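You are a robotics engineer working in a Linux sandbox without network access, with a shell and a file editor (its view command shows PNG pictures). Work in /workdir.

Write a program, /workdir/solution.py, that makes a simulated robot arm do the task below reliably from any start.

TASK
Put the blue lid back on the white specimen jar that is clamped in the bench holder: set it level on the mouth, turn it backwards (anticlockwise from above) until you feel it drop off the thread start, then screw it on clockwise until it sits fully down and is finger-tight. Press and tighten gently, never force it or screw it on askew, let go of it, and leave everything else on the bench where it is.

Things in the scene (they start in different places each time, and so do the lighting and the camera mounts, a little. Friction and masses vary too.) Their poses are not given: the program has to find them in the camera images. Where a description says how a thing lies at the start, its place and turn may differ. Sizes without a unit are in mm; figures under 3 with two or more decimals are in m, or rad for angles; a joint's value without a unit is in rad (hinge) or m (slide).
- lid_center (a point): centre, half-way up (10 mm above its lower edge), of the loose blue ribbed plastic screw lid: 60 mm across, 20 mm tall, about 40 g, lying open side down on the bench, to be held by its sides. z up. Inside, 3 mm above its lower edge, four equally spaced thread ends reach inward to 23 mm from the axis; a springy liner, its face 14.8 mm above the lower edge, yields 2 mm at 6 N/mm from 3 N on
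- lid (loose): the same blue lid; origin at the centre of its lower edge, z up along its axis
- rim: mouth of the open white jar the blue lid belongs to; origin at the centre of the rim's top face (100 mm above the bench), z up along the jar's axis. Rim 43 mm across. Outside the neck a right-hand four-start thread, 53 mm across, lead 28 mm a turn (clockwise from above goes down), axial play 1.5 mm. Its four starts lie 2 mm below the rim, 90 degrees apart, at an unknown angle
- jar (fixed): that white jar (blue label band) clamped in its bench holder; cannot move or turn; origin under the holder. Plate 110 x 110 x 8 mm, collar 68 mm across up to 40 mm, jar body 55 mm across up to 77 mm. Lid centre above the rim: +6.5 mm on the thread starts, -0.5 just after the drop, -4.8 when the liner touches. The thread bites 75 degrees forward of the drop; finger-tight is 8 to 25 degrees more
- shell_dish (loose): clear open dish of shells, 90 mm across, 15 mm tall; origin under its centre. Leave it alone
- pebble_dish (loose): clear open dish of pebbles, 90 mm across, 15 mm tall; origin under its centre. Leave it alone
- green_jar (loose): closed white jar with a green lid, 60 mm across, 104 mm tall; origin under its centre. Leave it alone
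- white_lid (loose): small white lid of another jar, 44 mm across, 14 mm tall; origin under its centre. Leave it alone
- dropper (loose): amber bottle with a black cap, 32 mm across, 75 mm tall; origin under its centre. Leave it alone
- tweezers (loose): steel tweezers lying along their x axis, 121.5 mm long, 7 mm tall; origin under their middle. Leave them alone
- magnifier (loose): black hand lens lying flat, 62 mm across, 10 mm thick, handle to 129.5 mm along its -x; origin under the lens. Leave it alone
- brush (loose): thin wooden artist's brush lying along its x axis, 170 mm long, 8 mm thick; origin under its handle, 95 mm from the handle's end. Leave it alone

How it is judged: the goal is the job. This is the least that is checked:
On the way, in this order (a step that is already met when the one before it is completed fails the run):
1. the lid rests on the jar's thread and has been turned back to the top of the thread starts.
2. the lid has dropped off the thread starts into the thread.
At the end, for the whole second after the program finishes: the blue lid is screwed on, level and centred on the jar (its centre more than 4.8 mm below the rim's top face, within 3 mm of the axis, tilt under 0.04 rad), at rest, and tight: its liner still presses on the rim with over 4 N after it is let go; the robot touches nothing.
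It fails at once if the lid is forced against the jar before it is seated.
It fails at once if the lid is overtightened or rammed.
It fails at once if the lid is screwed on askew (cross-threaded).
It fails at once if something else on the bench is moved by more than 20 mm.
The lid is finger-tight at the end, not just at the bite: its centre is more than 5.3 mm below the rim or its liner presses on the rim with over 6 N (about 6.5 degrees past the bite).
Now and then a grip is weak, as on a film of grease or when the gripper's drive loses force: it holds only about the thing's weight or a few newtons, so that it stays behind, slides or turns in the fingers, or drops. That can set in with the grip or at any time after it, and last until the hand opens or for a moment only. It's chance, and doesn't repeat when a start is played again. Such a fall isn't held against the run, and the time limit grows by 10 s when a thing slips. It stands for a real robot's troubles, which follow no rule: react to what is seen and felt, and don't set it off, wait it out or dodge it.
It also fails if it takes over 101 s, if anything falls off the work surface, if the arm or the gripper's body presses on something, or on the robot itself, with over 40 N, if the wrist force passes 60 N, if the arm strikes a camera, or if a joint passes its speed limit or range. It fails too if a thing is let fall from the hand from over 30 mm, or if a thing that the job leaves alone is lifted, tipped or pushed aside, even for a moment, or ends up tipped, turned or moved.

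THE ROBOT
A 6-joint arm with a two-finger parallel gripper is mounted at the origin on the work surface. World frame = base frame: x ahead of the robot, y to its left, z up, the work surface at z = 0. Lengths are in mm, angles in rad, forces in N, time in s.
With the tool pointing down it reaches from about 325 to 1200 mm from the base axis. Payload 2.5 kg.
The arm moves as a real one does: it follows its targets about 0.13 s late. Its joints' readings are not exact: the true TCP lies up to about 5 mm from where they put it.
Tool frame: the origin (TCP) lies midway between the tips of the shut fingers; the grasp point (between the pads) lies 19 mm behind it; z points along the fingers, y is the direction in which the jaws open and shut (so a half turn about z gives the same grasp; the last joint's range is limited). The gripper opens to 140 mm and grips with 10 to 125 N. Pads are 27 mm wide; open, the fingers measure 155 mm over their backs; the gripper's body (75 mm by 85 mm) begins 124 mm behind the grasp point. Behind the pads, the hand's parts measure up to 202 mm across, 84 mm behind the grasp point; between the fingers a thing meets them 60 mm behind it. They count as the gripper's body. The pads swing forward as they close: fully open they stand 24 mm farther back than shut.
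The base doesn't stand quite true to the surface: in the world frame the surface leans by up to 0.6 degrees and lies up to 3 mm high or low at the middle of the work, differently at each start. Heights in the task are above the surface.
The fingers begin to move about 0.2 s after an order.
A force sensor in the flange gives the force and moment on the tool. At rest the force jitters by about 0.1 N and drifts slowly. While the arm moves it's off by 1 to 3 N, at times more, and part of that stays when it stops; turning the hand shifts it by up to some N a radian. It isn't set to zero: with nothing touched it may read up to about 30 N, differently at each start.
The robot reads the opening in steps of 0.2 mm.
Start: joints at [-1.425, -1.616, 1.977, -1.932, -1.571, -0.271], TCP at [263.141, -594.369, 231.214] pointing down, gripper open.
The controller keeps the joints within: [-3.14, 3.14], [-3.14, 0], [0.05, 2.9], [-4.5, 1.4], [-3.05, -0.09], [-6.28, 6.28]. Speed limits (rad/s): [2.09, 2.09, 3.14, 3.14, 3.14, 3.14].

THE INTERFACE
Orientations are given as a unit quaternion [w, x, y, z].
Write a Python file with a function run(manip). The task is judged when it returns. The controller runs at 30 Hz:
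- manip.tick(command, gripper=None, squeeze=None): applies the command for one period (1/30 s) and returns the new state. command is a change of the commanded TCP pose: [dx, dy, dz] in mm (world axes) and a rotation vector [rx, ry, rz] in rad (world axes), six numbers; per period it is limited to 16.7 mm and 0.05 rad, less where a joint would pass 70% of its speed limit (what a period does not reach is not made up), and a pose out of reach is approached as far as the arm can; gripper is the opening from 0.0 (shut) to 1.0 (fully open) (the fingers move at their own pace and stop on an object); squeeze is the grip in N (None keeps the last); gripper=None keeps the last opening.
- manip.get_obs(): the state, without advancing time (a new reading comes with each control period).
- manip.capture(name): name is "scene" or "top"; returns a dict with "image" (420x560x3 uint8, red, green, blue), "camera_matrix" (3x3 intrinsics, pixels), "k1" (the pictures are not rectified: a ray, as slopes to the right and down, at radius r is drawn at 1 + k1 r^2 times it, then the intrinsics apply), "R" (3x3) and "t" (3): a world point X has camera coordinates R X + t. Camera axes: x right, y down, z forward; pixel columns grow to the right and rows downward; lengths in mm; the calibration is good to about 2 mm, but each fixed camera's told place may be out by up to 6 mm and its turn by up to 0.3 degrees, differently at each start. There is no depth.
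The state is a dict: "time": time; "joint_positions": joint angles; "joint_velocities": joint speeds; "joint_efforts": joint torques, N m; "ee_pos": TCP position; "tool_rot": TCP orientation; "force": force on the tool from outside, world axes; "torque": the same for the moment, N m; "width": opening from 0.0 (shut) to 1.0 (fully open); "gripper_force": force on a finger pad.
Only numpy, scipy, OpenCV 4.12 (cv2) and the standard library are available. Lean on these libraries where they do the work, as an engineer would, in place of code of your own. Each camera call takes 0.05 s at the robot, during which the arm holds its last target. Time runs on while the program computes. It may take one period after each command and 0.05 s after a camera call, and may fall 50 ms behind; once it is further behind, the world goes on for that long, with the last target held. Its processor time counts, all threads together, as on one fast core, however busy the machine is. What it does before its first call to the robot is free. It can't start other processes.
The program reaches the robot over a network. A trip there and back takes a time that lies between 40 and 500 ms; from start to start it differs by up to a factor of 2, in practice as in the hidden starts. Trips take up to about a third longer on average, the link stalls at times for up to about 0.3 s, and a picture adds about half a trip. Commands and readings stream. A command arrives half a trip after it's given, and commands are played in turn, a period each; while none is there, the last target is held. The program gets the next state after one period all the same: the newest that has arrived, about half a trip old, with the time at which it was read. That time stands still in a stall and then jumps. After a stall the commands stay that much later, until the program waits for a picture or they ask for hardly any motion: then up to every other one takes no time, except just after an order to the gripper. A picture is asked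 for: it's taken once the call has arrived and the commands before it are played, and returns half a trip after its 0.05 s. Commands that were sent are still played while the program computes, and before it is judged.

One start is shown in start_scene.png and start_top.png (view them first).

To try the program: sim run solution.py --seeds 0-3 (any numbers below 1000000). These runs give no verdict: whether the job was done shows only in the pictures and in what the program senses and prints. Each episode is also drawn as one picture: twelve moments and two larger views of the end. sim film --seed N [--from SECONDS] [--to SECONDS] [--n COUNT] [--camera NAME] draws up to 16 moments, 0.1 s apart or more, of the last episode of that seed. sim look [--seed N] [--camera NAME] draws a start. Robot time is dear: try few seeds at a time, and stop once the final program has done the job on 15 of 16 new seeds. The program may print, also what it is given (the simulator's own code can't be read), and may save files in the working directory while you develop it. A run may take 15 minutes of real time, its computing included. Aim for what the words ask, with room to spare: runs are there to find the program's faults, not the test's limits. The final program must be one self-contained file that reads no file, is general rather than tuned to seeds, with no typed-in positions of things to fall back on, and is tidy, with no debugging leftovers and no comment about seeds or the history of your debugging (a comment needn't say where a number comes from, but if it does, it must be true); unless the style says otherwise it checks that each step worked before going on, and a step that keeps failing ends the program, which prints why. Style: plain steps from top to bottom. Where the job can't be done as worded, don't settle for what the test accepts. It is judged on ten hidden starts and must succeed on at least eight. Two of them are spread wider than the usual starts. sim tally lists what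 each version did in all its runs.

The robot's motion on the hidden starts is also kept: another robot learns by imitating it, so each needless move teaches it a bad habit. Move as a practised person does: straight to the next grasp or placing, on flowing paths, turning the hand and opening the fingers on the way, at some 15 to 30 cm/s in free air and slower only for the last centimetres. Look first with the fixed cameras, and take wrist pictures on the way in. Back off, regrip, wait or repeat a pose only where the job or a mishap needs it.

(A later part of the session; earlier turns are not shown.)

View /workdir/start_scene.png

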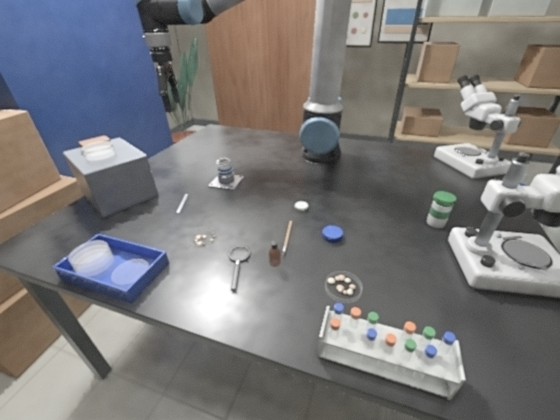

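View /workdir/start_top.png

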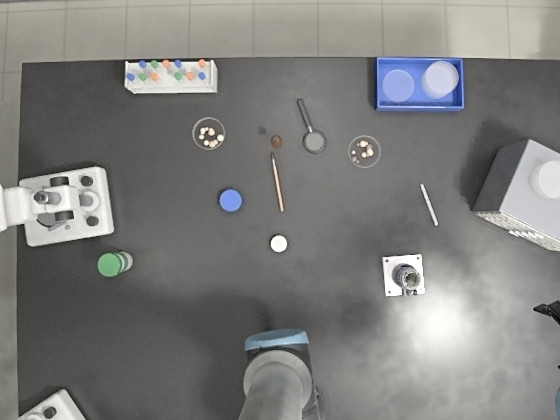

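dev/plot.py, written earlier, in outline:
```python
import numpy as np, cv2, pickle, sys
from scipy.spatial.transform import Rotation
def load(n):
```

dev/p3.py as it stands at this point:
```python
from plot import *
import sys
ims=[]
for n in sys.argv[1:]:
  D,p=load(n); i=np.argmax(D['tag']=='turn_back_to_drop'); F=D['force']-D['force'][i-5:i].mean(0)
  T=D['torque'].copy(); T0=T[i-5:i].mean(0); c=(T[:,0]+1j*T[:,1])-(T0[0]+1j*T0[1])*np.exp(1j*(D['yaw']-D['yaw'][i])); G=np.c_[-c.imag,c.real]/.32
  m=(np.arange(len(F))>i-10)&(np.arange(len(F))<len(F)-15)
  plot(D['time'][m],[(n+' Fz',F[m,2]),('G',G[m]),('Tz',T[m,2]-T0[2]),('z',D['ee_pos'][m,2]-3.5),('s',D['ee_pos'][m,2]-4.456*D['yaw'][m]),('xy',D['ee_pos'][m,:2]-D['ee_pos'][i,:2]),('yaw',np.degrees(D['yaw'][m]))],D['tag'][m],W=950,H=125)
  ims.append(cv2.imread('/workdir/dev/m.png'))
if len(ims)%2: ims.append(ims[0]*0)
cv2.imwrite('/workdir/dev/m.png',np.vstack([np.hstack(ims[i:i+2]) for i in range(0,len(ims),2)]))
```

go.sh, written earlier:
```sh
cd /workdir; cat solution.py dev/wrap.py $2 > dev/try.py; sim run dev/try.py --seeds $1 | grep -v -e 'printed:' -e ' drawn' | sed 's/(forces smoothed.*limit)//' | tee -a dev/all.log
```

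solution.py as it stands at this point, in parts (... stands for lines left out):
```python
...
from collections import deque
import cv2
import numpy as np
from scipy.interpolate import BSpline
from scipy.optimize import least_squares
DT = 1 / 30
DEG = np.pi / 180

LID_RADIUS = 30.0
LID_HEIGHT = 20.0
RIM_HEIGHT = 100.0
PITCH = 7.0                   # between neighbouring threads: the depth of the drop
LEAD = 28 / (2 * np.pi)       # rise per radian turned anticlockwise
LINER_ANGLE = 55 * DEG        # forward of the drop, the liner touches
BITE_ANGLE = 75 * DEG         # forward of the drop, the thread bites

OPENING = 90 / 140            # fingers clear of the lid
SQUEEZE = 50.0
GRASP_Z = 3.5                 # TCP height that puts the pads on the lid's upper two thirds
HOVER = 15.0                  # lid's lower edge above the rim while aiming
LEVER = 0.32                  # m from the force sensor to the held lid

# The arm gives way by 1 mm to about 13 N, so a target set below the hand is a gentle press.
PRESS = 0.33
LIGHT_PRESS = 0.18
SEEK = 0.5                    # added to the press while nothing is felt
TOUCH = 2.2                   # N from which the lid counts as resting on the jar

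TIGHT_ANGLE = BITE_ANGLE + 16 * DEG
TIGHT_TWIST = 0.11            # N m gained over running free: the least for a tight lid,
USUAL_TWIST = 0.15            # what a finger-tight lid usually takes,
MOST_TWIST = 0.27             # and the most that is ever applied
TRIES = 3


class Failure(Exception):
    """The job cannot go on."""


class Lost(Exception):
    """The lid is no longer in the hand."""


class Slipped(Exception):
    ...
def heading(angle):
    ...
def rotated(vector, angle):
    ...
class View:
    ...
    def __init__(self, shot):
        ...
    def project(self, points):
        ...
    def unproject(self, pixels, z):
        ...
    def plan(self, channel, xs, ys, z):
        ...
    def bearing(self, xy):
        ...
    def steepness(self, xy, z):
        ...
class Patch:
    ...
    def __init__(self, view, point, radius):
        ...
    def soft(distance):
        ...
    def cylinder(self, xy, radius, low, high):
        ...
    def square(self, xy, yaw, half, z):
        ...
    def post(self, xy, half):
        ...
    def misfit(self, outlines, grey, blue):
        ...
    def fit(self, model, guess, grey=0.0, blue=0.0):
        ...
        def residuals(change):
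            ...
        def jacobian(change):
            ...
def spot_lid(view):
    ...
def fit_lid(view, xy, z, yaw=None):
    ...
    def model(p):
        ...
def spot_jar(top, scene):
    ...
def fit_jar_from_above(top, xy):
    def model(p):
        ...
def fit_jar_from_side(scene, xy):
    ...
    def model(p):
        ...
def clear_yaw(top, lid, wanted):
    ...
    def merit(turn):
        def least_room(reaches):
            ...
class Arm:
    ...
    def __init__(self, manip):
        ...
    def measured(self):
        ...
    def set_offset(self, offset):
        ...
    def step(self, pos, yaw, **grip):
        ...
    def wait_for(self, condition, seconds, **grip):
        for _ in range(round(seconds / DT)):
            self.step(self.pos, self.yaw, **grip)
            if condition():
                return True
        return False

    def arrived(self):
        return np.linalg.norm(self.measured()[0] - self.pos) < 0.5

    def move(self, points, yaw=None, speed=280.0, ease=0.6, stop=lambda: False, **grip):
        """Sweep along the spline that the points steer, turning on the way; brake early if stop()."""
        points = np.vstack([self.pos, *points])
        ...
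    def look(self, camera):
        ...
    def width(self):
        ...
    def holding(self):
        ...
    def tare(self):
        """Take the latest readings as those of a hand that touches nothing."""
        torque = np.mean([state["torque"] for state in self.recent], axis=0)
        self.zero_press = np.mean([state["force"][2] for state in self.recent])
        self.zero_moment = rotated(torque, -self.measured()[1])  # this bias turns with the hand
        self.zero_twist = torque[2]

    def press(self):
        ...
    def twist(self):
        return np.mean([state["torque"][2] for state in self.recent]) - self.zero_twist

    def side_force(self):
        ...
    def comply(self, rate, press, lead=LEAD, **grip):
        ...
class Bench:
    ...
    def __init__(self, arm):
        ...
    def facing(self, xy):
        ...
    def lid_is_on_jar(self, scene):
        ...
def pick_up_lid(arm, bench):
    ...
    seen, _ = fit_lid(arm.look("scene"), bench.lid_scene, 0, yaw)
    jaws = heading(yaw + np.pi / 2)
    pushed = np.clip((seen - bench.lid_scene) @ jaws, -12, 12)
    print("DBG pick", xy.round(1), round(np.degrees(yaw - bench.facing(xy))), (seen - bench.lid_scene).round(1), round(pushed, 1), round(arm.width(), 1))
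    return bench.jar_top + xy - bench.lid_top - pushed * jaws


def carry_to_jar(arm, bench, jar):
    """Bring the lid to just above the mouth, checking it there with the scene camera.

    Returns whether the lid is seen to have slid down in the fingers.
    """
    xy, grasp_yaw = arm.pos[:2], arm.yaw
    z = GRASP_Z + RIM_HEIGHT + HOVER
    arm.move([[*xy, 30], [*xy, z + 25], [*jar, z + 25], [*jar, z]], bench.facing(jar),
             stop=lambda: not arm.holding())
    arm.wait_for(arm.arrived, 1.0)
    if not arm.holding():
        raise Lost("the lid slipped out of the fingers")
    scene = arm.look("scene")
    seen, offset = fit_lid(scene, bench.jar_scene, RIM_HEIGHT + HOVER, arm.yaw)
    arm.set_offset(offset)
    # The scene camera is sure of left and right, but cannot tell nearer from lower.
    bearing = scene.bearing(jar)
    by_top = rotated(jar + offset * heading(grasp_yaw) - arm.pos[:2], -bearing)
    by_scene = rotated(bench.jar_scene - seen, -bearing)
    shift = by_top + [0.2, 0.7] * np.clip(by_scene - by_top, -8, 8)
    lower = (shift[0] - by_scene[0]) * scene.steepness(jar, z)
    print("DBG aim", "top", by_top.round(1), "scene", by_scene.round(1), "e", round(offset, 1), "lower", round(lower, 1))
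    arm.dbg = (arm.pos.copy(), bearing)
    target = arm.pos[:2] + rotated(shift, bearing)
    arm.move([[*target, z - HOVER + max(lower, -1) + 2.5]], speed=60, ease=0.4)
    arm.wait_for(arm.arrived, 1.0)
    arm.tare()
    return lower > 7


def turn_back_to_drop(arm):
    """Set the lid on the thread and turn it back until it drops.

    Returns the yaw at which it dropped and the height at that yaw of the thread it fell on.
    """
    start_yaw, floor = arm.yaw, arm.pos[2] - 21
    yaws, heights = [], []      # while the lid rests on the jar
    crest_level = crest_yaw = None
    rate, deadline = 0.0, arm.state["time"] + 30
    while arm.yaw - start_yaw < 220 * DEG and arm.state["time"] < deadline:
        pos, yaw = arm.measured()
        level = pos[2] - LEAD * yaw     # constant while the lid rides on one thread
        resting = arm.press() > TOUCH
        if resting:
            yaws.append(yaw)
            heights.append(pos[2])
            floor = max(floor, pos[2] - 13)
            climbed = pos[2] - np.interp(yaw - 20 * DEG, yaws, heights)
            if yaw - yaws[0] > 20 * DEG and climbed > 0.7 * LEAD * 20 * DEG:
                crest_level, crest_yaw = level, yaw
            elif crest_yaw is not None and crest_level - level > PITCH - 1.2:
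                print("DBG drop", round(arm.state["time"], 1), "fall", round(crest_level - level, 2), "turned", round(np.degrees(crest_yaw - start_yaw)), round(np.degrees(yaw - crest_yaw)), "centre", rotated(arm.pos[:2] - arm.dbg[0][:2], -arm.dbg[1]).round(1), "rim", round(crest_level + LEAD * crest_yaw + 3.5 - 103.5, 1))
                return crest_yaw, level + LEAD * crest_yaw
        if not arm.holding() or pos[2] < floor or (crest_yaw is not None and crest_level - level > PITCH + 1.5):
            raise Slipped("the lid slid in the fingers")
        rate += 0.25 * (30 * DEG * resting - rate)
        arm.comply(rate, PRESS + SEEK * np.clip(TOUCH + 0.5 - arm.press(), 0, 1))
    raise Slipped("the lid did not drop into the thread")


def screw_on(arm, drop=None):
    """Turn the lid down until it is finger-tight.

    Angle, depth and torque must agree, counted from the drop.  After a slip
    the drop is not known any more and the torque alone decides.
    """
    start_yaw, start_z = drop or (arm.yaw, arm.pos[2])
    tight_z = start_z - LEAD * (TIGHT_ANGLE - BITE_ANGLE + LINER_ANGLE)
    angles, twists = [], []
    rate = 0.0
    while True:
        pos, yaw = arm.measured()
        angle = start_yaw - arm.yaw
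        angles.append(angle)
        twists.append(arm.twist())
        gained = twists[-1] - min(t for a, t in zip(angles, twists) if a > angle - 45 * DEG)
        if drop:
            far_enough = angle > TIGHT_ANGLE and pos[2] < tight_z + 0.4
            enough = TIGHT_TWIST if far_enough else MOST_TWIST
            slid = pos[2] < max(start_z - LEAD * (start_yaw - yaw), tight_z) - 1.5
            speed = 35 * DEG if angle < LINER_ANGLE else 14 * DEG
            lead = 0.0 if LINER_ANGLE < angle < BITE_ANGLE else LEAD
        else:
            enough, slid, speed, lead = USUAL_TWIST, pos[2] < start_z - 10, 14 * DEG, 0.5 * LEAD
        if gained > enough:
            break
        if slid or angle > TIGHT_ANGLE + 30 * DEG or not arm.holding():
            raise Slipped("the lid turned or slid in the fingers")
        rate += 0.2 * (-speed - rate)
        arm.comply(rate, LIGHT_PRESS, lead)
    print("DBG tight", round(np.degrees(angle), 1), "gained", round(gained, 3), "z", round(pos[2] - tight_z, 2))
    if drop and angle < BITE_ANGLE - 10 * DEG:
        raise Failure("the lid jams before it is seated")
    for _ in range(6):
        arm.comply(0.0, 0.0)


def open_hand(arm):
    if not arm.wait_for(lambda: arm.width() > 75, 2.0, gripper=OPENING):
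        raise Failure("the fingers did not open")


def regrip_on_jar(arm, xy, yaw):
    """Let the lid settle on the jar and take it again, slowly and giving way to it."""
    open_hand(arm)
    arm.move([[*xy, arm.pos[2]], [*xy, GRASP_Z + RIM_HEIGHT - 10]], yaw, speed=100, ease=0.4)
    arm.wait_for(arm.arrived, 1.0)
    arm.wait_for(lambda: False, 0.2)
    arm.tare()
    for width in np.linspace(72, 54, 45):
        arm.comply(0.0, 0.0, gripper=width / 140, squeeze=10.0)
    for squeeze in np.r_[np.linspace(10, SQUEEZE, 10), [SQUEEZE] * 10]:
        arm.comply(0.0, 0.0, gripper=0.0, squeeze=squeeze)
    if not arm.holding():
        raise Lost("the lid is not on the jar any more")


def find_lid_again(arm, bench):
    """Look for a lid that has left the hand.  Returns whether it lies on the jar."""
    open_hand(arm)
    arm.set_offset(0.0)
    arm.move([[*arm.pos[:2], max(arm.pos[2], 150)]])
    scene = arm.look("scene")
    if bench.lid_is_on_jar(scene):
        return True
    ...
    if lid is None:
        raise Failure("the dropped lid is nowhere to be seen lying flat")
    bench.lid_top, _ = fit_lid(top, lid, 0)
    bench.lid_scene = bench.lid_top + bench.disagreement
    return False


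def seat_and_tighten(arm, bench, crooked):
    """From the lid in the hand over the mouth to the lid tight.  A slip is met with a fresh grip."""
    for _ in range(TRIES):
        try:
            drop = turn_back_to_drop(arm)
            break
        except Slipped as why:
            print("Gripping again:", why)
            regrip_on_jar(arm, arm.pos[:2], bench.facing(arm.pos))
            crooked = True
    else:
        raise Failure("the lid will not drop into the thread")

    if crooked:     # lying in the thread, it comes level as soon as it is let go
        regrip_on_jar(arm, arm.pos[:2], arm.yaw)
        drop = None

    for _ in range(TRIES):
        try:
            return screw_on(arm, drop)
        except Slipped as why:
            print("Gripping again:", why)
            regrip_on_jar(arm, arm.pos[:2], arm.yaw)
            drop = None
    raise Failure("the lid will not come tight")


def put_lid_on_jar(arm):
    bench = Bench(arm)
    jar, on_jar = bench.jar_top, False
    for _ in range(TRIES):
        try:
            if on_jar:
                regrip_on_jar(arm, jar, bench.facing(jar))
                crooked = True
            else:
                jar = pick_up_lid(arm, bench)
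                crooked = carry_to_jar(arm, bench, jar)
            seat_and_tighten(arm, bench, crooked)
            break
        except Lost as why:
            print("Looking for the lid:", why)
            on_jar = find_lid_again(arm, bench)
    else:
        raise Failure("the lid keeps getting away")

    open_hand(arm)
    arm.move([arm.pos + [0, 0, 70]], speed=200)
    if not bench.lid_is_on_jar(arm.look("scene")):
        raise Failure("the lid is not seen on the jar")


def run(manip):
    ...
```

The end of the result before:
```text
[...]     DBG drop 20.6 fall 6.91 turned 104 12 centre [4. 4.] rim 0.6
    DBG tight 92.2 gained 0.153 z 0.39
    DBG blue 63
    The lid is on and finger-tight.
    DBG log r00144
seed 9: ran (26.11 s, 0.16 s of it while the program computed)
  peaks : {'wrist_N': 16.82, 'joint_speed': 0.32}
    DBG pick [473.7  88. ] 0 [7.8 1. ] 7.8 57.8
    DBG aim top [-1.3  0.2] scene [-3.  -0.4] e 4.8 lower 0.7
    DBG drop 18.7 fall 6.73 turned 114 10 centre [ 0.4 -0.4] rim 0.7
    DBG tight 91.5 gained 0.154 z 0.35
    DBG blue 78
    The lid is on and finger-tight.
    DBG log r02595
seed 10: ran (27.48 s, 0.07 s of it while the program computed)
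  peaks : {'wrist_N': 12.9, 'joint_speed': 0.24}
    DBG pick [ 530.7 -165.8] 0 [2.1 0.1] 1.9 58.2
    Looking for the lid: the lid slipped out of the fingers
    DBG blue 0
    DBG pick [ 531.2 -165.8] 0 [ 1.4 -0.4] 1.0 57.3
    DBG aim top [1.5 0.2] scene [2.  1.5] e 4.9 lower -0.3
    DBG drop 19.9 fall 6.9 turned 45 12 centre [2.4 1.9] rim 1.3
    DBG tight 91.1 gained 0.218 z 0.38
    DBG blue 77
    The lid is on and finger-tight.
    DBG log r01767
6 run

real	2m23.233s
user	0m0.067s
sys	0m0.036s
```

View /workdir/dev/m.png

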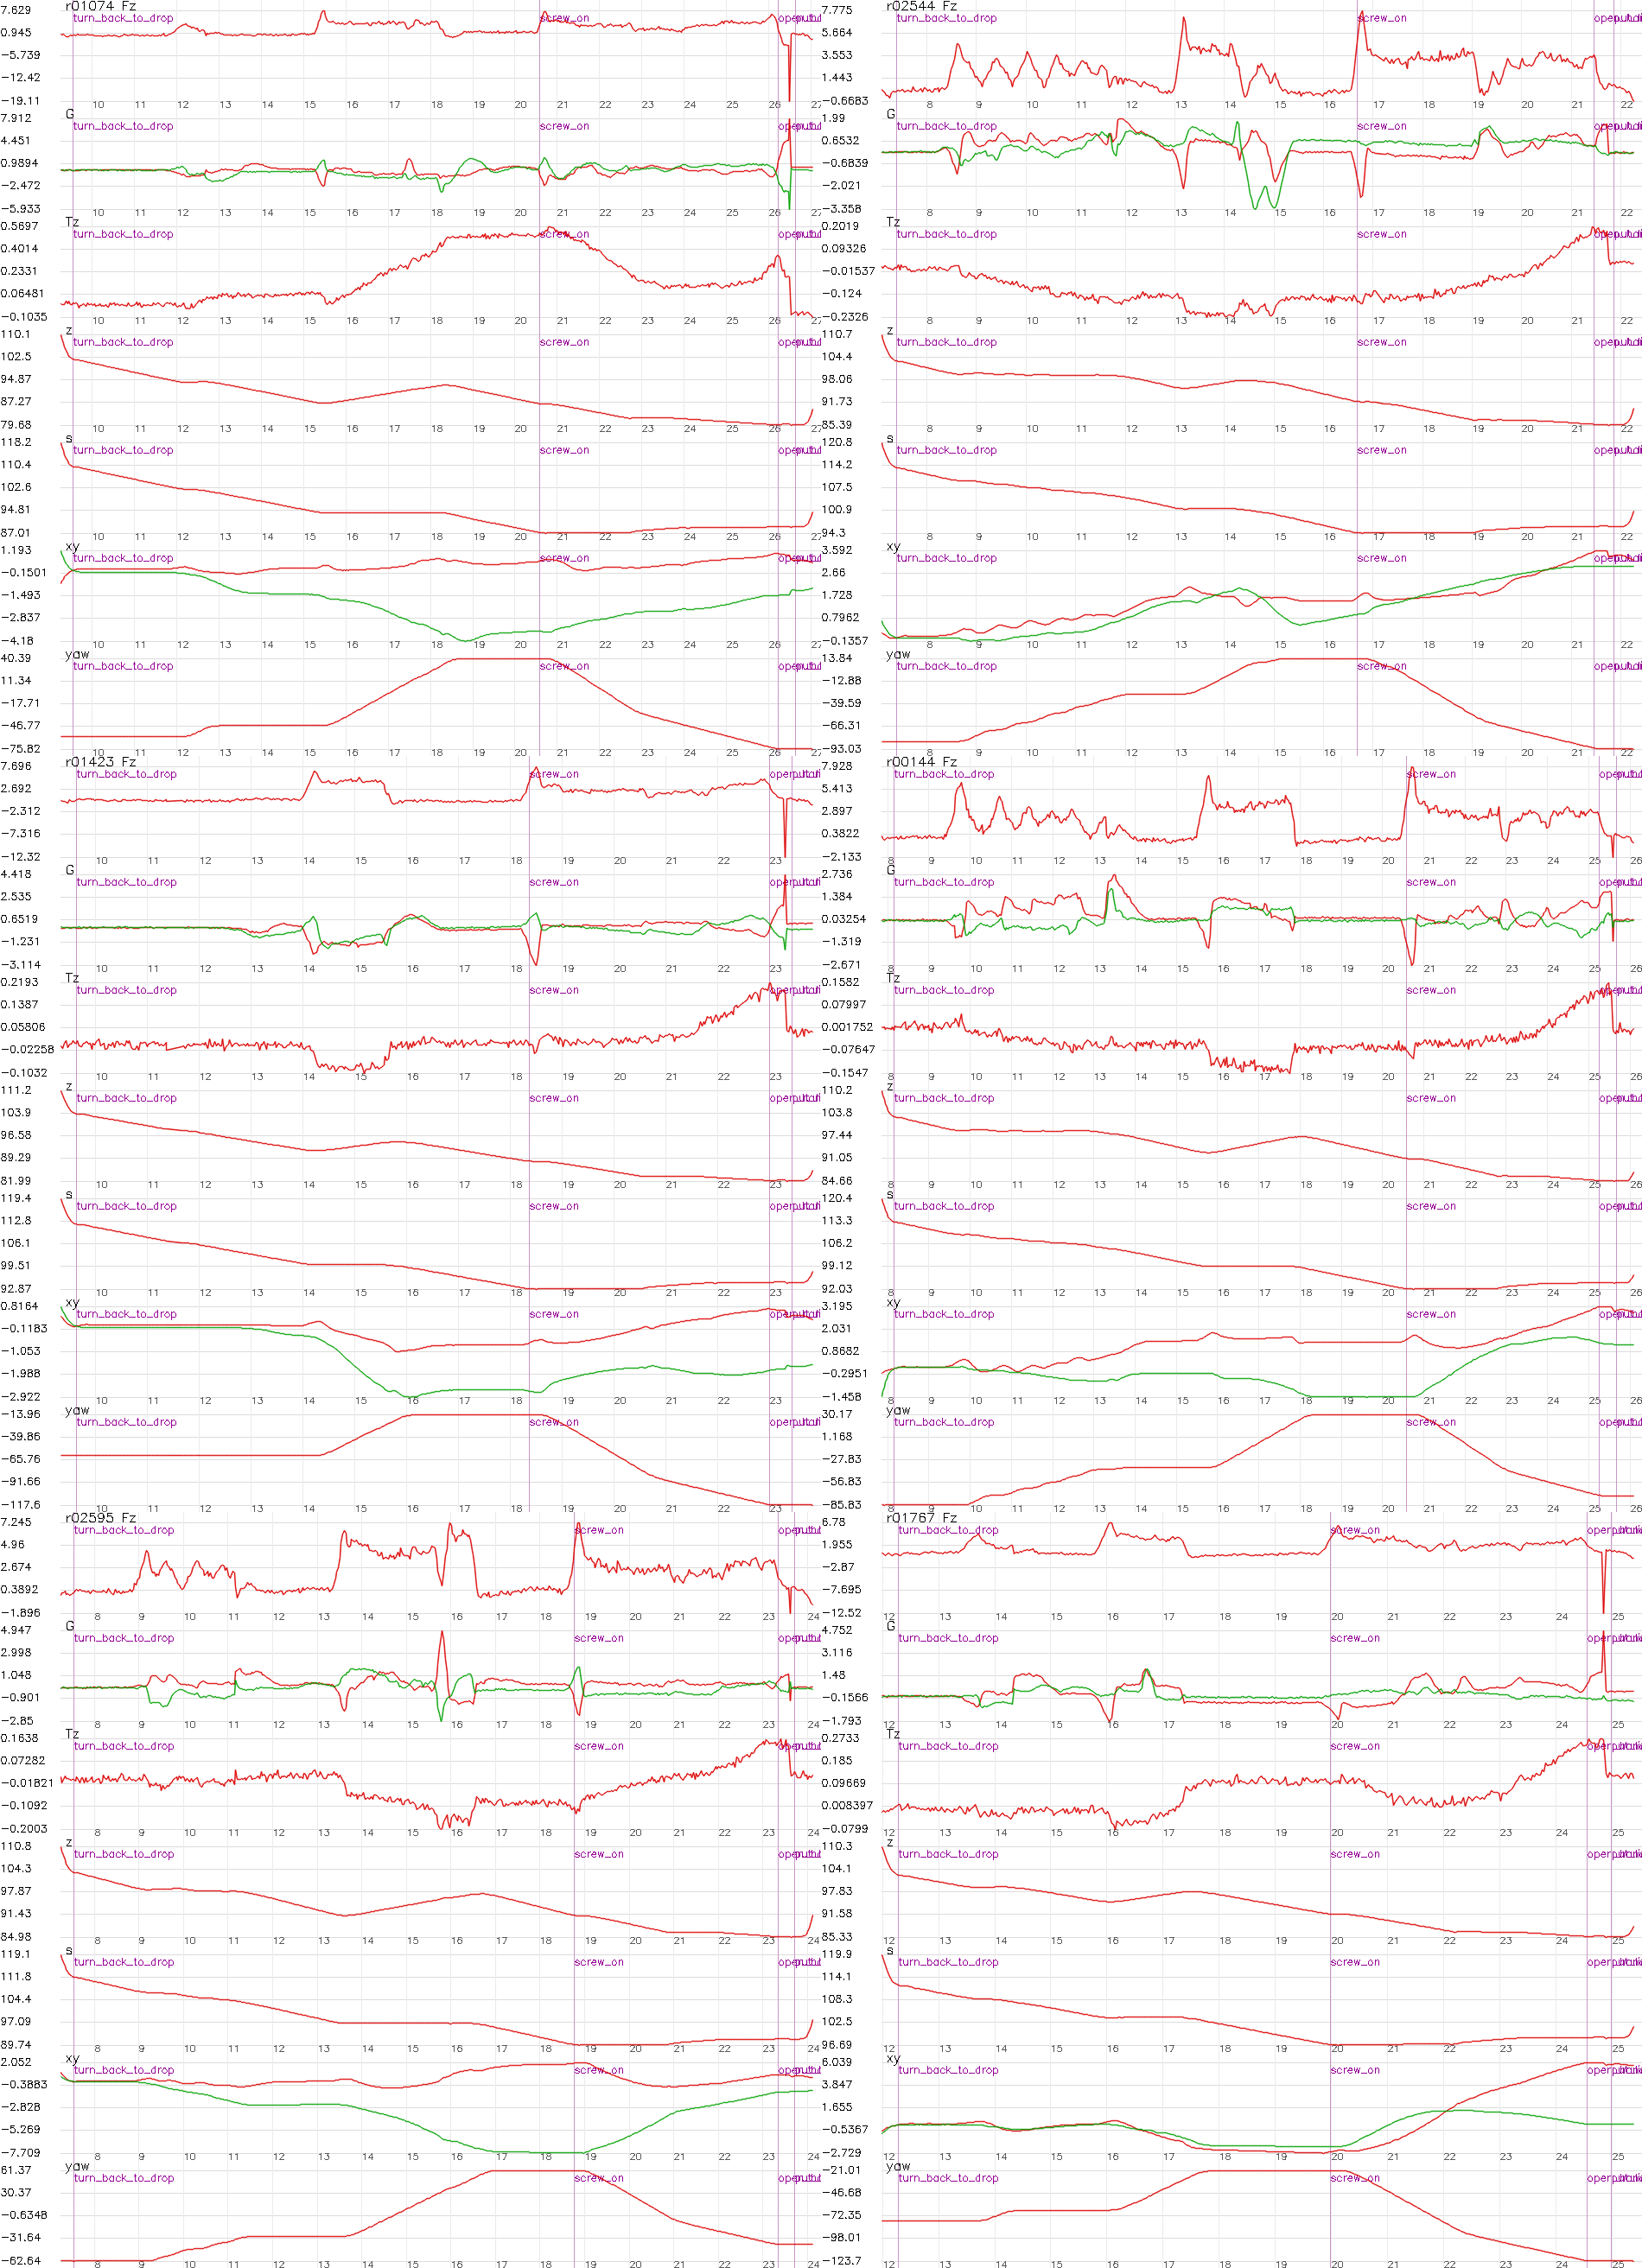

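```bash
cd /workdir/dev; cat > t8.py <<'E'
from plot import *
import re,sys
txt=open('all.log').read().split('seed ')[1:]
rows=[]
for b in txt[int(sys.argv[1]):]:
  if 'DBG drop' not in b: continue
  n=re.search(r'log (r\d+)',b)[1]; D,p=load(n); L=4.456
  a=re.findall(r'top \[(.*?)\] scene \[(.*?)\] e (\S+) lower (\S+)',b)[-1]; top=np.array(a[0].split(),float); sc=np.array(a[1].split(),float); e=float(a[2])
  pic=[q for q in p if q[0]=='carry_to_jar'][-1]; hy=pic[2]; be=hy+np.pi/2
  c=(D['ee_pos'][:,0]+1j*D['ee_pos'][:,1]+e*np.exp(1j*D['yaw'])-(pic[1][0]+1j*pic[1][1]+e*np.exp(1j*hy)))*np.exp(-1j*be)
  z=D['ee_pos'][:,2]; s=z-L*D['yaw']; so=np.where(D['tag']=='screw_on')[0]; i0=so[0]
  ride=so[8:35]; sl=np.median(s[ride]); i1=np.argmax((s<sl+7.2)&(D['tag']=='turn_back_to_drop'))
  eng=np.r_[i1:so[-1]]; near=eng[np.argsort(abs(D['yaw'][eng]-hy))[:15]]; true=c[near].mean()
  pl=so[(s[so]>sl+.4)&(s[so]<sl+1.1)]; zp=np.median(z[pl]); end=so[-1]+5
  over=float(re.search(r'turned \S+ (\S+)',b)[1]); dy=D['yaw'][i0]-np.radians(over)
  T=D['torque'][:,2]; w=np.argmax((np.arange(len(T))>so[-1])&(D['width']*140>70))
  pk=np.convolve(T,np.ones(5)/5,'same')[so[-1]-12:w].max()-T[w:w+6].mean()
  print(b[:3],'true',np.round([true.real,true.imag],1),'top err',(top-[true.real,true.imag]).round(1),'scene err',(sc-[true.real,true.imag]).round(1),
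   '| liner ang %.0f comp %.2f play %.2f ride sd %.2f relT %.3f'%(np.degrees((sl+L*dy-zp)/L),zp-z[end],s[end]-sl,s[ride].std(),pk),'Fz drift %.1f'%(D['force'][i0-30:i0-15,2].mean()-D['force'][np.argmax(D['tag']=='turn_back_to_drop'):][:10,2].mean()))
  rows.append(np.r_[top-[true.real,true.imag],sc-[true.real,true.imag]])
r=np.array(rows); print(r.mean(0).round(2),r.std(0).round(2)); print(np.corrcoef(r.T).round(2))
E
python3 t8.py 0
```

```text
1:  true [-5.9 -2. ] top err [4.  2.8] scene err [-7.4 -0.5] | liner ang 48 comp 1.60 play 1.87 ride sd 0.02 relT 0.189 Fz drift 0.1
2:  true [-0.1 -0.2] top err [0.1 0.2] scene err [-8.2  2.2] | liner ang 52 comp 1.32 play 1.86 ride sd 0.02 relT 0.142 Fz drift 0.3
3:  true [ 1.2 -2.8] top err [-0.8  2.7] scene err [-6.8  0.7] | liner ang 56 comp 1.39 play 1.50 ride sd 0.01 relT 0.142 Fz drift 0.1
4:  true [5.6 7.2] top err [-3.1 -6.6] scene err [ 8.1 -3. ] | liner ang 50 comp 1.57 play 1.80 ride sd 0.02 relT 0.183 Fz drift 0.1
5:  true [-0.2 -4.5] top err [0.  4.6] scene err [2.4 0.7] | liner ang 51 comp 2.03 play 2.23 ride sd 0.02 relT 0.406 Fz drift 0.8
6:  true [3.1 1.5] top err [-3.  -1.5] scene err [-4.4 -3.1] | liner ang 52 comp 1.23 play 1.90 ride sd 0.01 relT 0.164 Fz drift -0.2
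7:  true [-1.4 -1.7] top err [0.8 1.9] scene err [-1.2  0.2] | liner ang 52 comp 1.18 play 1.84 ride sd 0.02 relT 0.159 Fz drift -0.5
8:  true [4.4 3.7] top err [-3.5 -3.5] scene err [-3.8 -0.4] | liner ang 52 comp 1.21 play 1.90 ride sd 0.02 relT 0.145 Fz drift -0.1
9:  true [ 0.3 -1.1] top err [-1.6  1.3] scene err [-3.3  0.7] | liner ang 53 comp 1.17 play 1.83 ride sd 0.02 relT 0.136 Fz drift 0.2
10: true [2.6 2.2] top err [-1.1 -2. ] scene err [-0.6 -0.7] | liner ang 52 comp 1.19 play 1.83 ride sd 0.03 relT 0.129 Fz drift -0.0
[-0.83 -0.02 -2.53 -0.33] [2.13 3.22 4.72 1.58]
[[ 1.    0.7  -0.39  0.44]
 [ 0.7   1.   -0.45  0.64]
 [-0.39 -0.45  1.   -0.49]
 [ 0.44  0.64 -0.49  1.  ]]
```

```bash
cd /workdir; python3 - <<'E'
s=open('solution.py').read()
def rep(a,b):
    global s
    assert s.count(a)==1,a
    s=s.replace(a,b)
def between(a,b,new):
    global s
    i=s.index(a); j=s.index(b,i); s=s[:i]+new+s[j:]
between("TIGHT_ANGLE = ","\n\nclass Failure",'''TIGHT_ANGLE = BITE_ANGLE + 16 * DEG     # the middle of the finger-tight range
TIGHT_TWIST = 0.08            # N m: a finger-tight lid takes more than this to turn
BINDING = 0.18                # N m gained within a few degrees: stop turning
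TRIES = 4
''')
rep("LINER_ANGLE = 55","PLAY = 1.5                    # axial play of the thread\nLINER_ANGLE = 55")
rep("        self.zero_twist = torque[2]\n","")
rep('''        return np.mean([state["torque"][2] for state in self.recent]) - self.zero_twist''','''        """Moment about the vertical.  Its zero wanders as the hand turns, so only changes tell."""
        return np.mean([state["torque"][2] for state in self.recent])''')
rep("[0.2, 0.7] * np.clip(by_scene - by_top, -8, 8)","[0.2, 0.9] * np.clip(by_scene - by_top, -10, 10)")
between("def turn_back_to_drop","def regrip_on_jar",'''def turn_back_to_drop(arm):
    """Set the lid on the thread and turn it back until it drops.  Returns the yaw of the drop.

    A fall only counts if the lid has climbed the thread before it: a lid that
    finds its way into the mouth falls too.
    """
    start_yaw, floor, deadline = arm.yaw, arm.pos[2] - 21, arm.state["time"] + 30
    yaws, heights = [], []      # while the lid rests on the jar
    crest_level = crest_yaw = None
    rate = 0.0
    while arm.yaw - start_yaw < 220 * DEG and arm.state["time"] < deadline:
        pos, yaw = arm.measured()
        level = pos[2] - LEAD * yaw     # constant while the lid rides on one thread
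        fall = 0.0 if crest_yaw is None else crest_level - level
        if not arm.holding() or pos[2] < floor or fall > PITCH + 1.5:
            raise Slipped("the lid slid in the fingers")
        resting = arm.press() > TOUCH
        if resting:
            yaws.append(yaw)
            heights.append(pos[2])
            floor = max(floor, pos[2] - 13)
            climbed = pos[2] - np.interp(yaw - 20 * DEG, yaws, heights)
            if yaw - yaws[0] > 20 * DEG and climbed > 0.7 * LEAD * 20 * DEG:
                crest_level, crest_yaw = level, yaw
            elif fall > PITCH - 1.0:
                print("DBG drop", round(arm.state["time"], 1), "fall", round(crest_level - level, 2), "turned", round(np.degrees(crest_yaw - start_yaw)), round(np.degrees(yaw - crest_yaw)), "rim", round(crest_level + LEAD * crest_yaw + 3.5 - 103.5, 1))
                return crest_yaw
        # Turning shifts the sensor's zero: a reading above what the hand presses with is put down to that.
        arm.zero_press += np.clip(arm.press() - 5.0, 0, 3.0 * rate * DT)
        rate += 0.15 * (30 * DEG * resting - rate)
        arm.comply(rate, PRESS + SEEK * np.clip(TOUCH + 0.5 - arm.press(), 0, 1))
    raise Slipped("the lid did not drop into the thread")


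def screw_on(arm, drop_yaw):
    """Turn the lid down until both its angle and its depth are those of a finger-tight lid.

    It first rides down the lower flank, then rests on its liner while the play
    is taken up, and at last is drawn down by the upper flank.
    """
    for _ in range(round(3 / DT)):
        if arm.press() > TOUCH:
            break
        arm.comply(0.0, PRESS + SEEK)
    else:
        raise Slipped("the lid is not felt on the thread")
    pos, yaw = arm.measured()
    flank = pos[2] - LEAD * yaw
    tight_z = flank + PLAY + LEAD * (drop_yaw - TIGHT_ANGLE)
    angles, twists = [], []
    rate, deadline = 0.0, arm.state["time"] + 20
    while arm.state["time"] < deadline:
        pos, yaw = arm.measured()
        angle = drop_yaw - arm.yaw
        angles.append(angle)
        twists.append(arm.twist())
        binding = twists[-1] - np.interp(angle - 6 * DEG, angles, twists) > BINDING
        above_flank = pos[2] - LEAD * yaw - flank
        if angle > BITE_ANGLE and binding or angle > TIGHT_ANGLE and pos[2] < tight_z + 0.7:
            print("DBG tight", round(np.degrees(angle), 1), "above", round(above_flank, 2), binding)
            if above_flank < PLAY - 0.4:
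                break
            return
        most = 0.8 if angle < LINER_ANGLE - 10 * DEG else PLAY + 1.5
        if binding or not -0.7 < above_flank < most or not arm.holding():
            break
        rate += 0.2 * (-(35 if angle < LINER_ANGLE else 14) * DEG - rate)
        arm.comply(rate, LIGHT_PRESS, 0.0 if LINER_ANGLE < angle < BITE_ANGLE else LEAD)
    raise Slipped("the lid does not go down the thread with the hand")


def open_hand(arm):
    if not arm.wait_for(lambda: arm.width() > 80, 2.0, gripper=OPENING):
        raise Failure("the fingers did not open")


def let_go(arm):
    """Open the hand.  The torque that vanishes as it does shows that the lid is tight."""
    held = arm.twist()
    for _ in range(8):
        arm.comply(0.0, 0.0)
        held = max(held, arm.twist())
    open_hand(arm)
    arm.wait(0.1)
    print("DBG release", round(held - arm.twist(), 3))
    if held - arm.twist() < TIGHT_TWIST:
        raise Slipped("the lid turned too easily to be tight")


''')
rep('''    open_hand(arm)
    arm.move([[*xy, arm.pos[2]], [*xy, GRASP_Z + RIM_HEIGHT - 10]], yaw, speed=100, ease=0.4)
    arm.wait_for(arm.arrived, 1.0)
    arm.wait_for(lambda: False, 0.2)
''','''    open_hand(arm)
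    arm.set_offset(0.0)
    arm.move([[*xy, arm.pos[2]], [*xy, GRASP_Z + RIM_HEIGHT - 10]], yaw, speed=150, ease=0.4)
    arm.wait_for(arm.arrived, 1.0)
    arm.wait(0.2)
''')
rep('''    def arrived(self):''','''    def wait(self, seconds):
        self.wait_for(lambda: False, seconds)

    def arrived(self):''')
between("def seat_and_tighten","def put_lid_on_jar",'''def seat_and_tighten(arm, bench, crooked):
    """From the lid held over the mouth to the lid tight and let go.

    After a slip its place on the thread is unknown, so the drop is sought afresh.
    """
    for attempt in range(TRIES):
        drop_yaw = None
        try:
            drop_yaw = turn_back_to_drop(arm)
            if crooked:     # lying in the thread, the lid comes level when it is let go
                regrip_on_jar(arm, arm.pos[:2], arm.yaw)
            screw_on(arm, drop_yaw)
            let_go(arm)
            return
        except Slipped as why:
            if attempt == TRIES - 1:
                raise Failure(f"{why}, after {TRIES} tries") from None
            print("Gripping again:", why)
            crooked = drop_yaw is None
            regrip_on_jar(arm, arm.pos[:2], min(arm.yaw, bench.facing(arm.pos) + 2.0))


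''')
rep('''    open_hand(arm)
    arm.move([arm.pos + [0, 0, 70]]''','''    arm.move([arm.pos + [0, 0, 70]]''')
open('solution.py','w').write(s)
E
cat > dev/hook.py <<'E'
# dev only: loosen the fingers to exercise the recovery code
_st={}
def _hook(s,t,c,k):
    n=int(abs(s.f[0])*1000); _st[t]=_st.get(t,0)+1
    where,at,dur,w=_PLAN[n]
    if t==where and _st[t]==at: _st['on']=dur; print('DBG loosen',where,at,dur,s.o['time'])
    if _st.get('on',0)>0:
        if (k.get('gripper') or 0)>.5: _st['on']=0; return c,k
        _st['on']-=1; k=dict(k,gripper=w/140 if _st['on'] else 0.)
    return c,k
E
(cat dev/hook.py; echo "_PLAN={1074:('screw_on',125,9999,61),2544:('turn_back_to_drop',65,9999,61),1423:('carry_to_jar',50,15,66),144:('carry_to_jar',100,15,66)}") > dev/h1.py
time bash dev/go.sh 5-8 dev/h1.py | tee dev/last; cd dev; python3 p3.py $(grep 'DBG log' last | awk '{print $3}')
```

View /workdir/dev/m.png

```text
seed 5: ran (28.42 s, 0.26 s of it while the program computed)
  peaks : {'wrist_N': 14.07, 'joint_speed': 0.33}
    DBG pick [514.8 276.3] 5 [-0.3  0.1] -0.3 57.5
    DBG aim top [-0.4  0.1] scene [ 1.6 -3.4] e 0.7 lower -0.8
    DBG drop 20.7 fall 6.93 turned 88 13 rim -3.7
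    DBG loosen screw_on 125 9999 24.8667
    DBG tight 91.4 above 1.52 False
    DBG release 0.128
    DBG blue 82
    The lid is on and finger-tight.
    DBG log r01074
seed 6: ran (34.51 s, 0.17 s of it while the program computed)
  peaks : {'wrist_N': 12.62, 'joint_speed': 0.26}
    DBG pick [537.4 -90.9] 0 [-1.1  0. ] -1.0 57.5
    DBG aim top [0.2 0. ] scene [ 1.3 -0.9] e 0.5 lower -0.5
    DBG loosen turn_back_to_drop 65 9999 9.325
    Gripping again: the lid slid in the fingers
    DBG drop 23.2 fall 6.87 turned 36 17 rim -3.4
    DBG tight 91.3 above 1.83 False
    DBG release 0.153
    DBG blue 30
    The lid is on and finger-tight.
    DBG log r02544
seed 7: ran (34.51 s, 0.18 s of it while the program computed)
  peaks : {'wrist_N': 12.01, 'joint_speed': 0.45}
    DBG pick [469.6 304.7] 0 [-2.1  0.3] -2.1 57.5
    DBG loosen carry_to_jar 50 15 7.275
    Looking for the lid: the lid slipped out of the fingers
    DBG blue 0
    DBG pick [601.3 -19.6] -40 [-1.   2.8] -1.9 57.5
    DBG aim top [-1.1  0.5] scene [-4.  -3.2] e 1.5 lower 1.4
    DBG drop 26.7 fall 6.91 turned 81 14 rim -0.1
    DBG tight 91.1 above 1.75 False
    DBG release 0.174
    DBG blue 82
    The lid is on and finger-tight.
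    DBG log r01423
seed 8: ran (33.2 s, 0.25 s of it while the program computed)
  peaks : {'wrist_N': 15.97, 'joint_speed': 0.3}
    DBG pick [ 486.3 -172.1] 0 [2.7 0.5] 2.6 58.0
    DBG aim top [1.  0.2] scene [0.7 3.6] e 2.5 lower 0.1
    DBG loosen carry_to_jar 100 15 8.0417
    Gripping again: the lid slid in the fingers
    DBG drop 21.8 fall 6.85 turned 105 14 rim -4.1
    DBG tight 91.2 above 1.78 False
    DBG release 0.124
    DBG blue 63
    The lid is on and finger-tight.
    DBG log r00144
4 run

real	1m15.871s
user	0m0.089s
sys	0m0.029s
```

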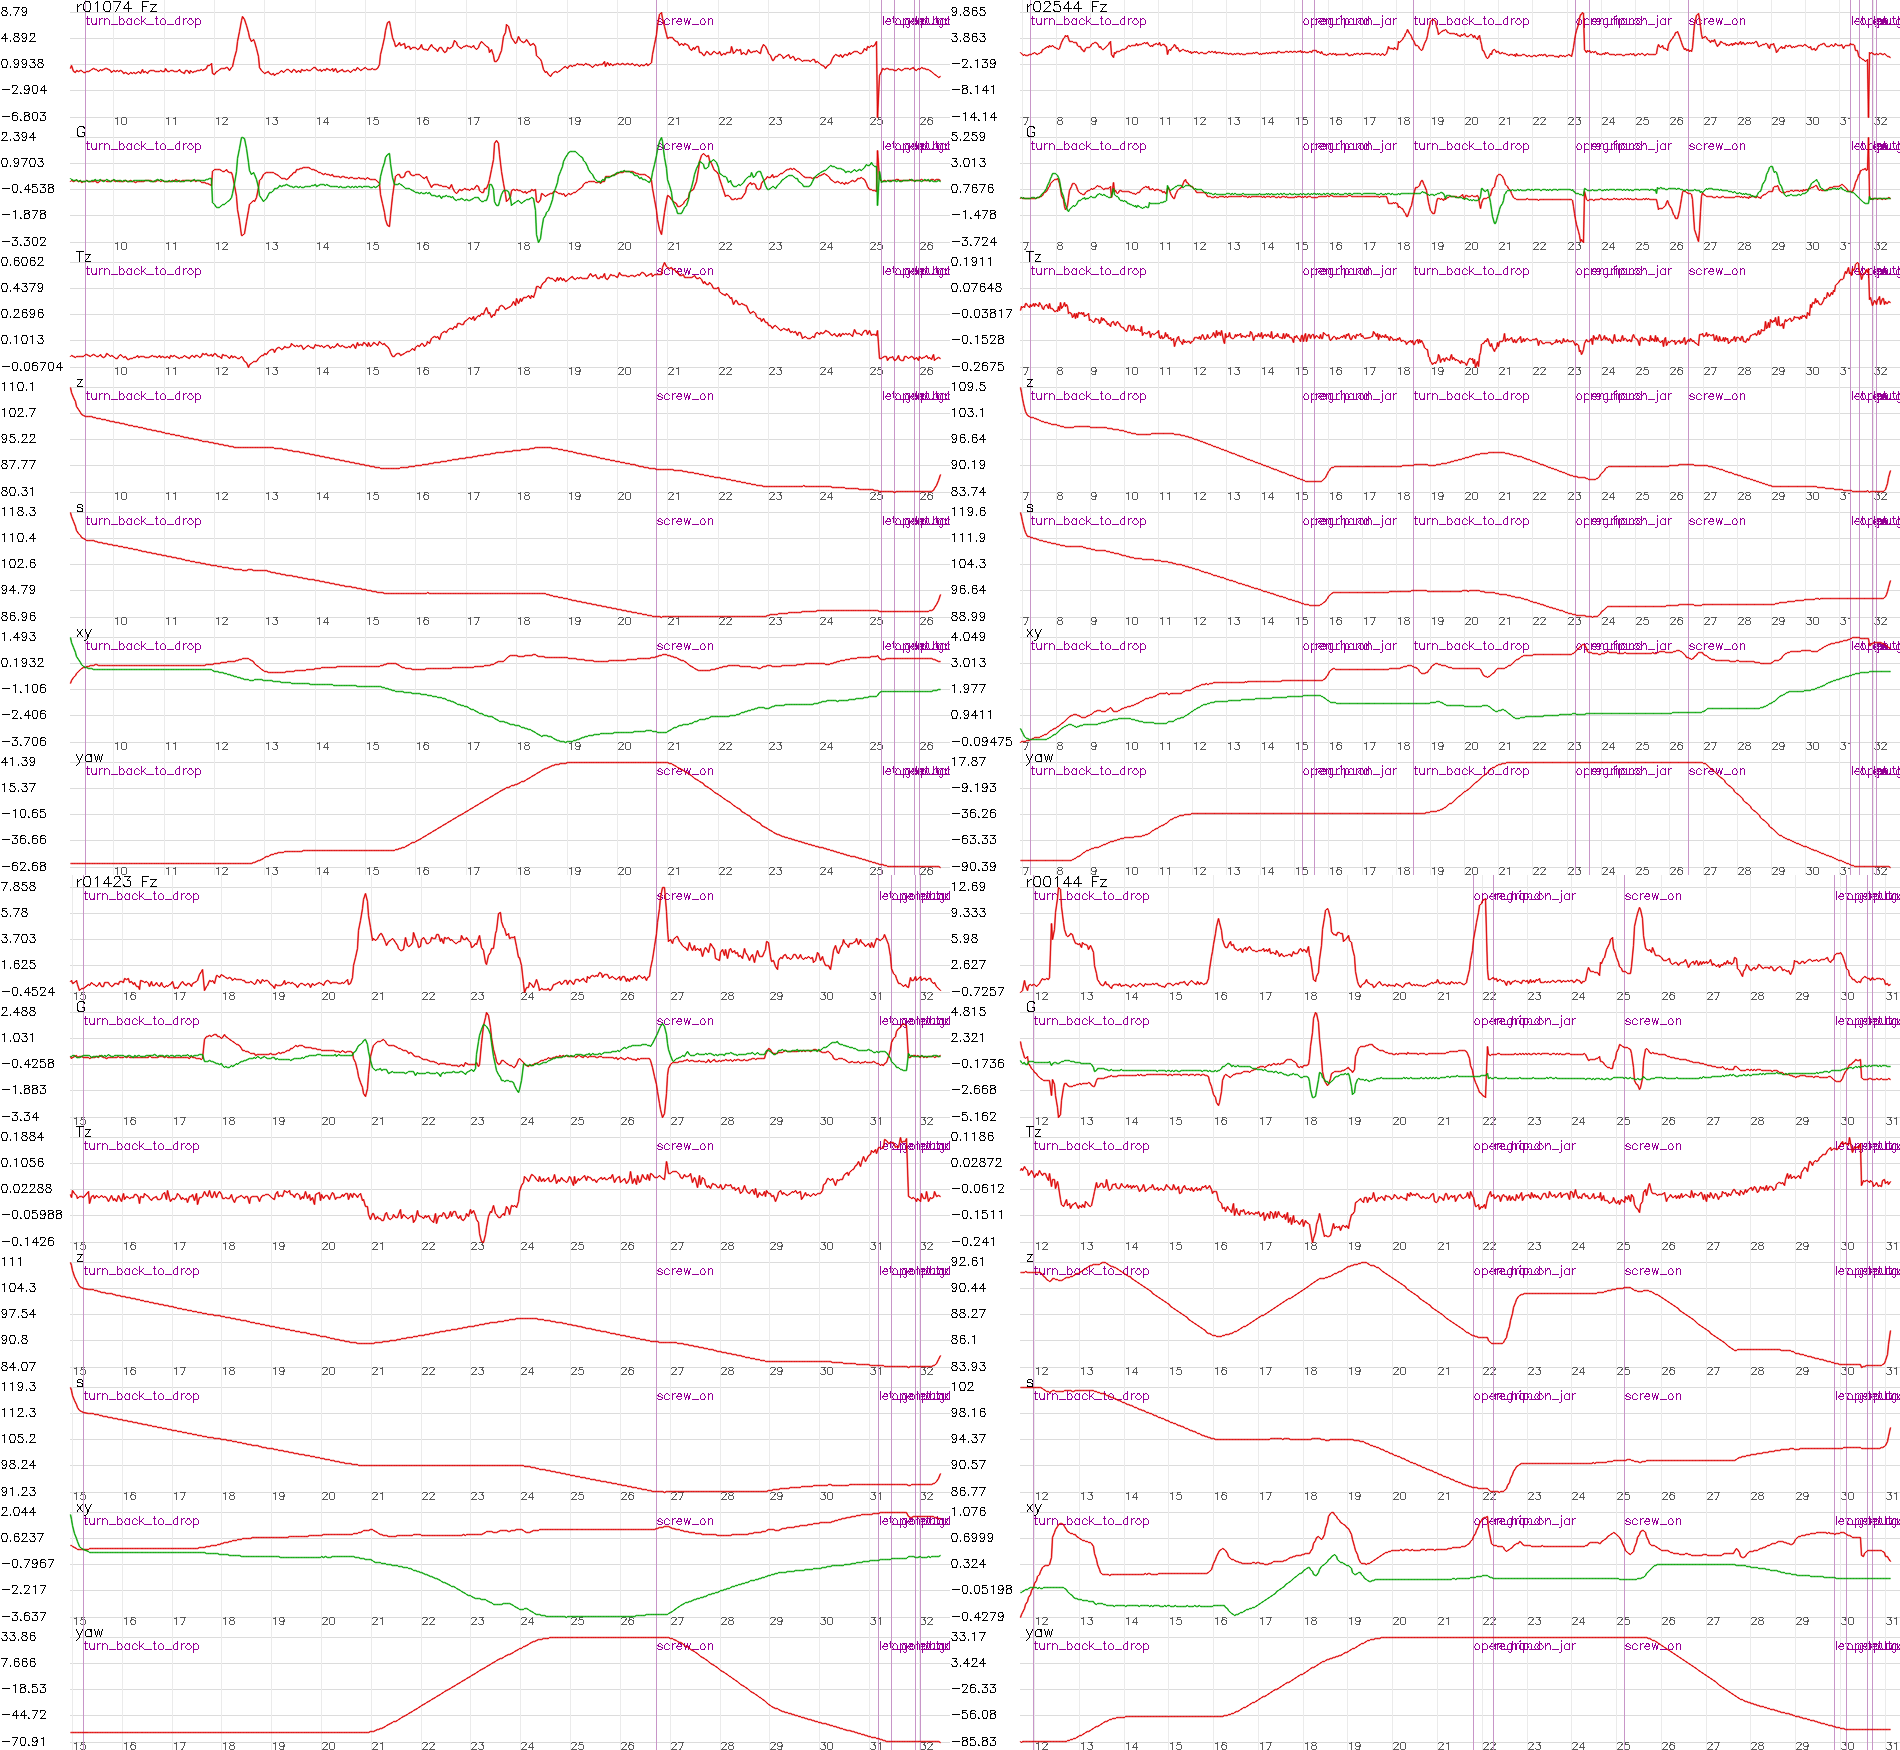

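```bash
cd /workdir/dev; python3 -c "
from plot import *
D,p=load('r01767'); m=D['time']<13
D={k:v[m] for k,v in D.items()}
v=np.linalg.norm(np.gradient(D['cmd'],axis=0),axis=1)*30
plot(D['time'],[('F',D['force']-D['force'][0]),('z',np.c_[D['ee_pos'][:,2],D['cmd'][:,2]]),('v',v),('yaw',D['yaw']),('w',np.c_[D['width']*140,D['gripper_force']])],D['tag'])
"; ls -t ../pics | grep _10.png
```

View /workdir/dev/m.png

```text
film_25_10.png
look_10.png
```

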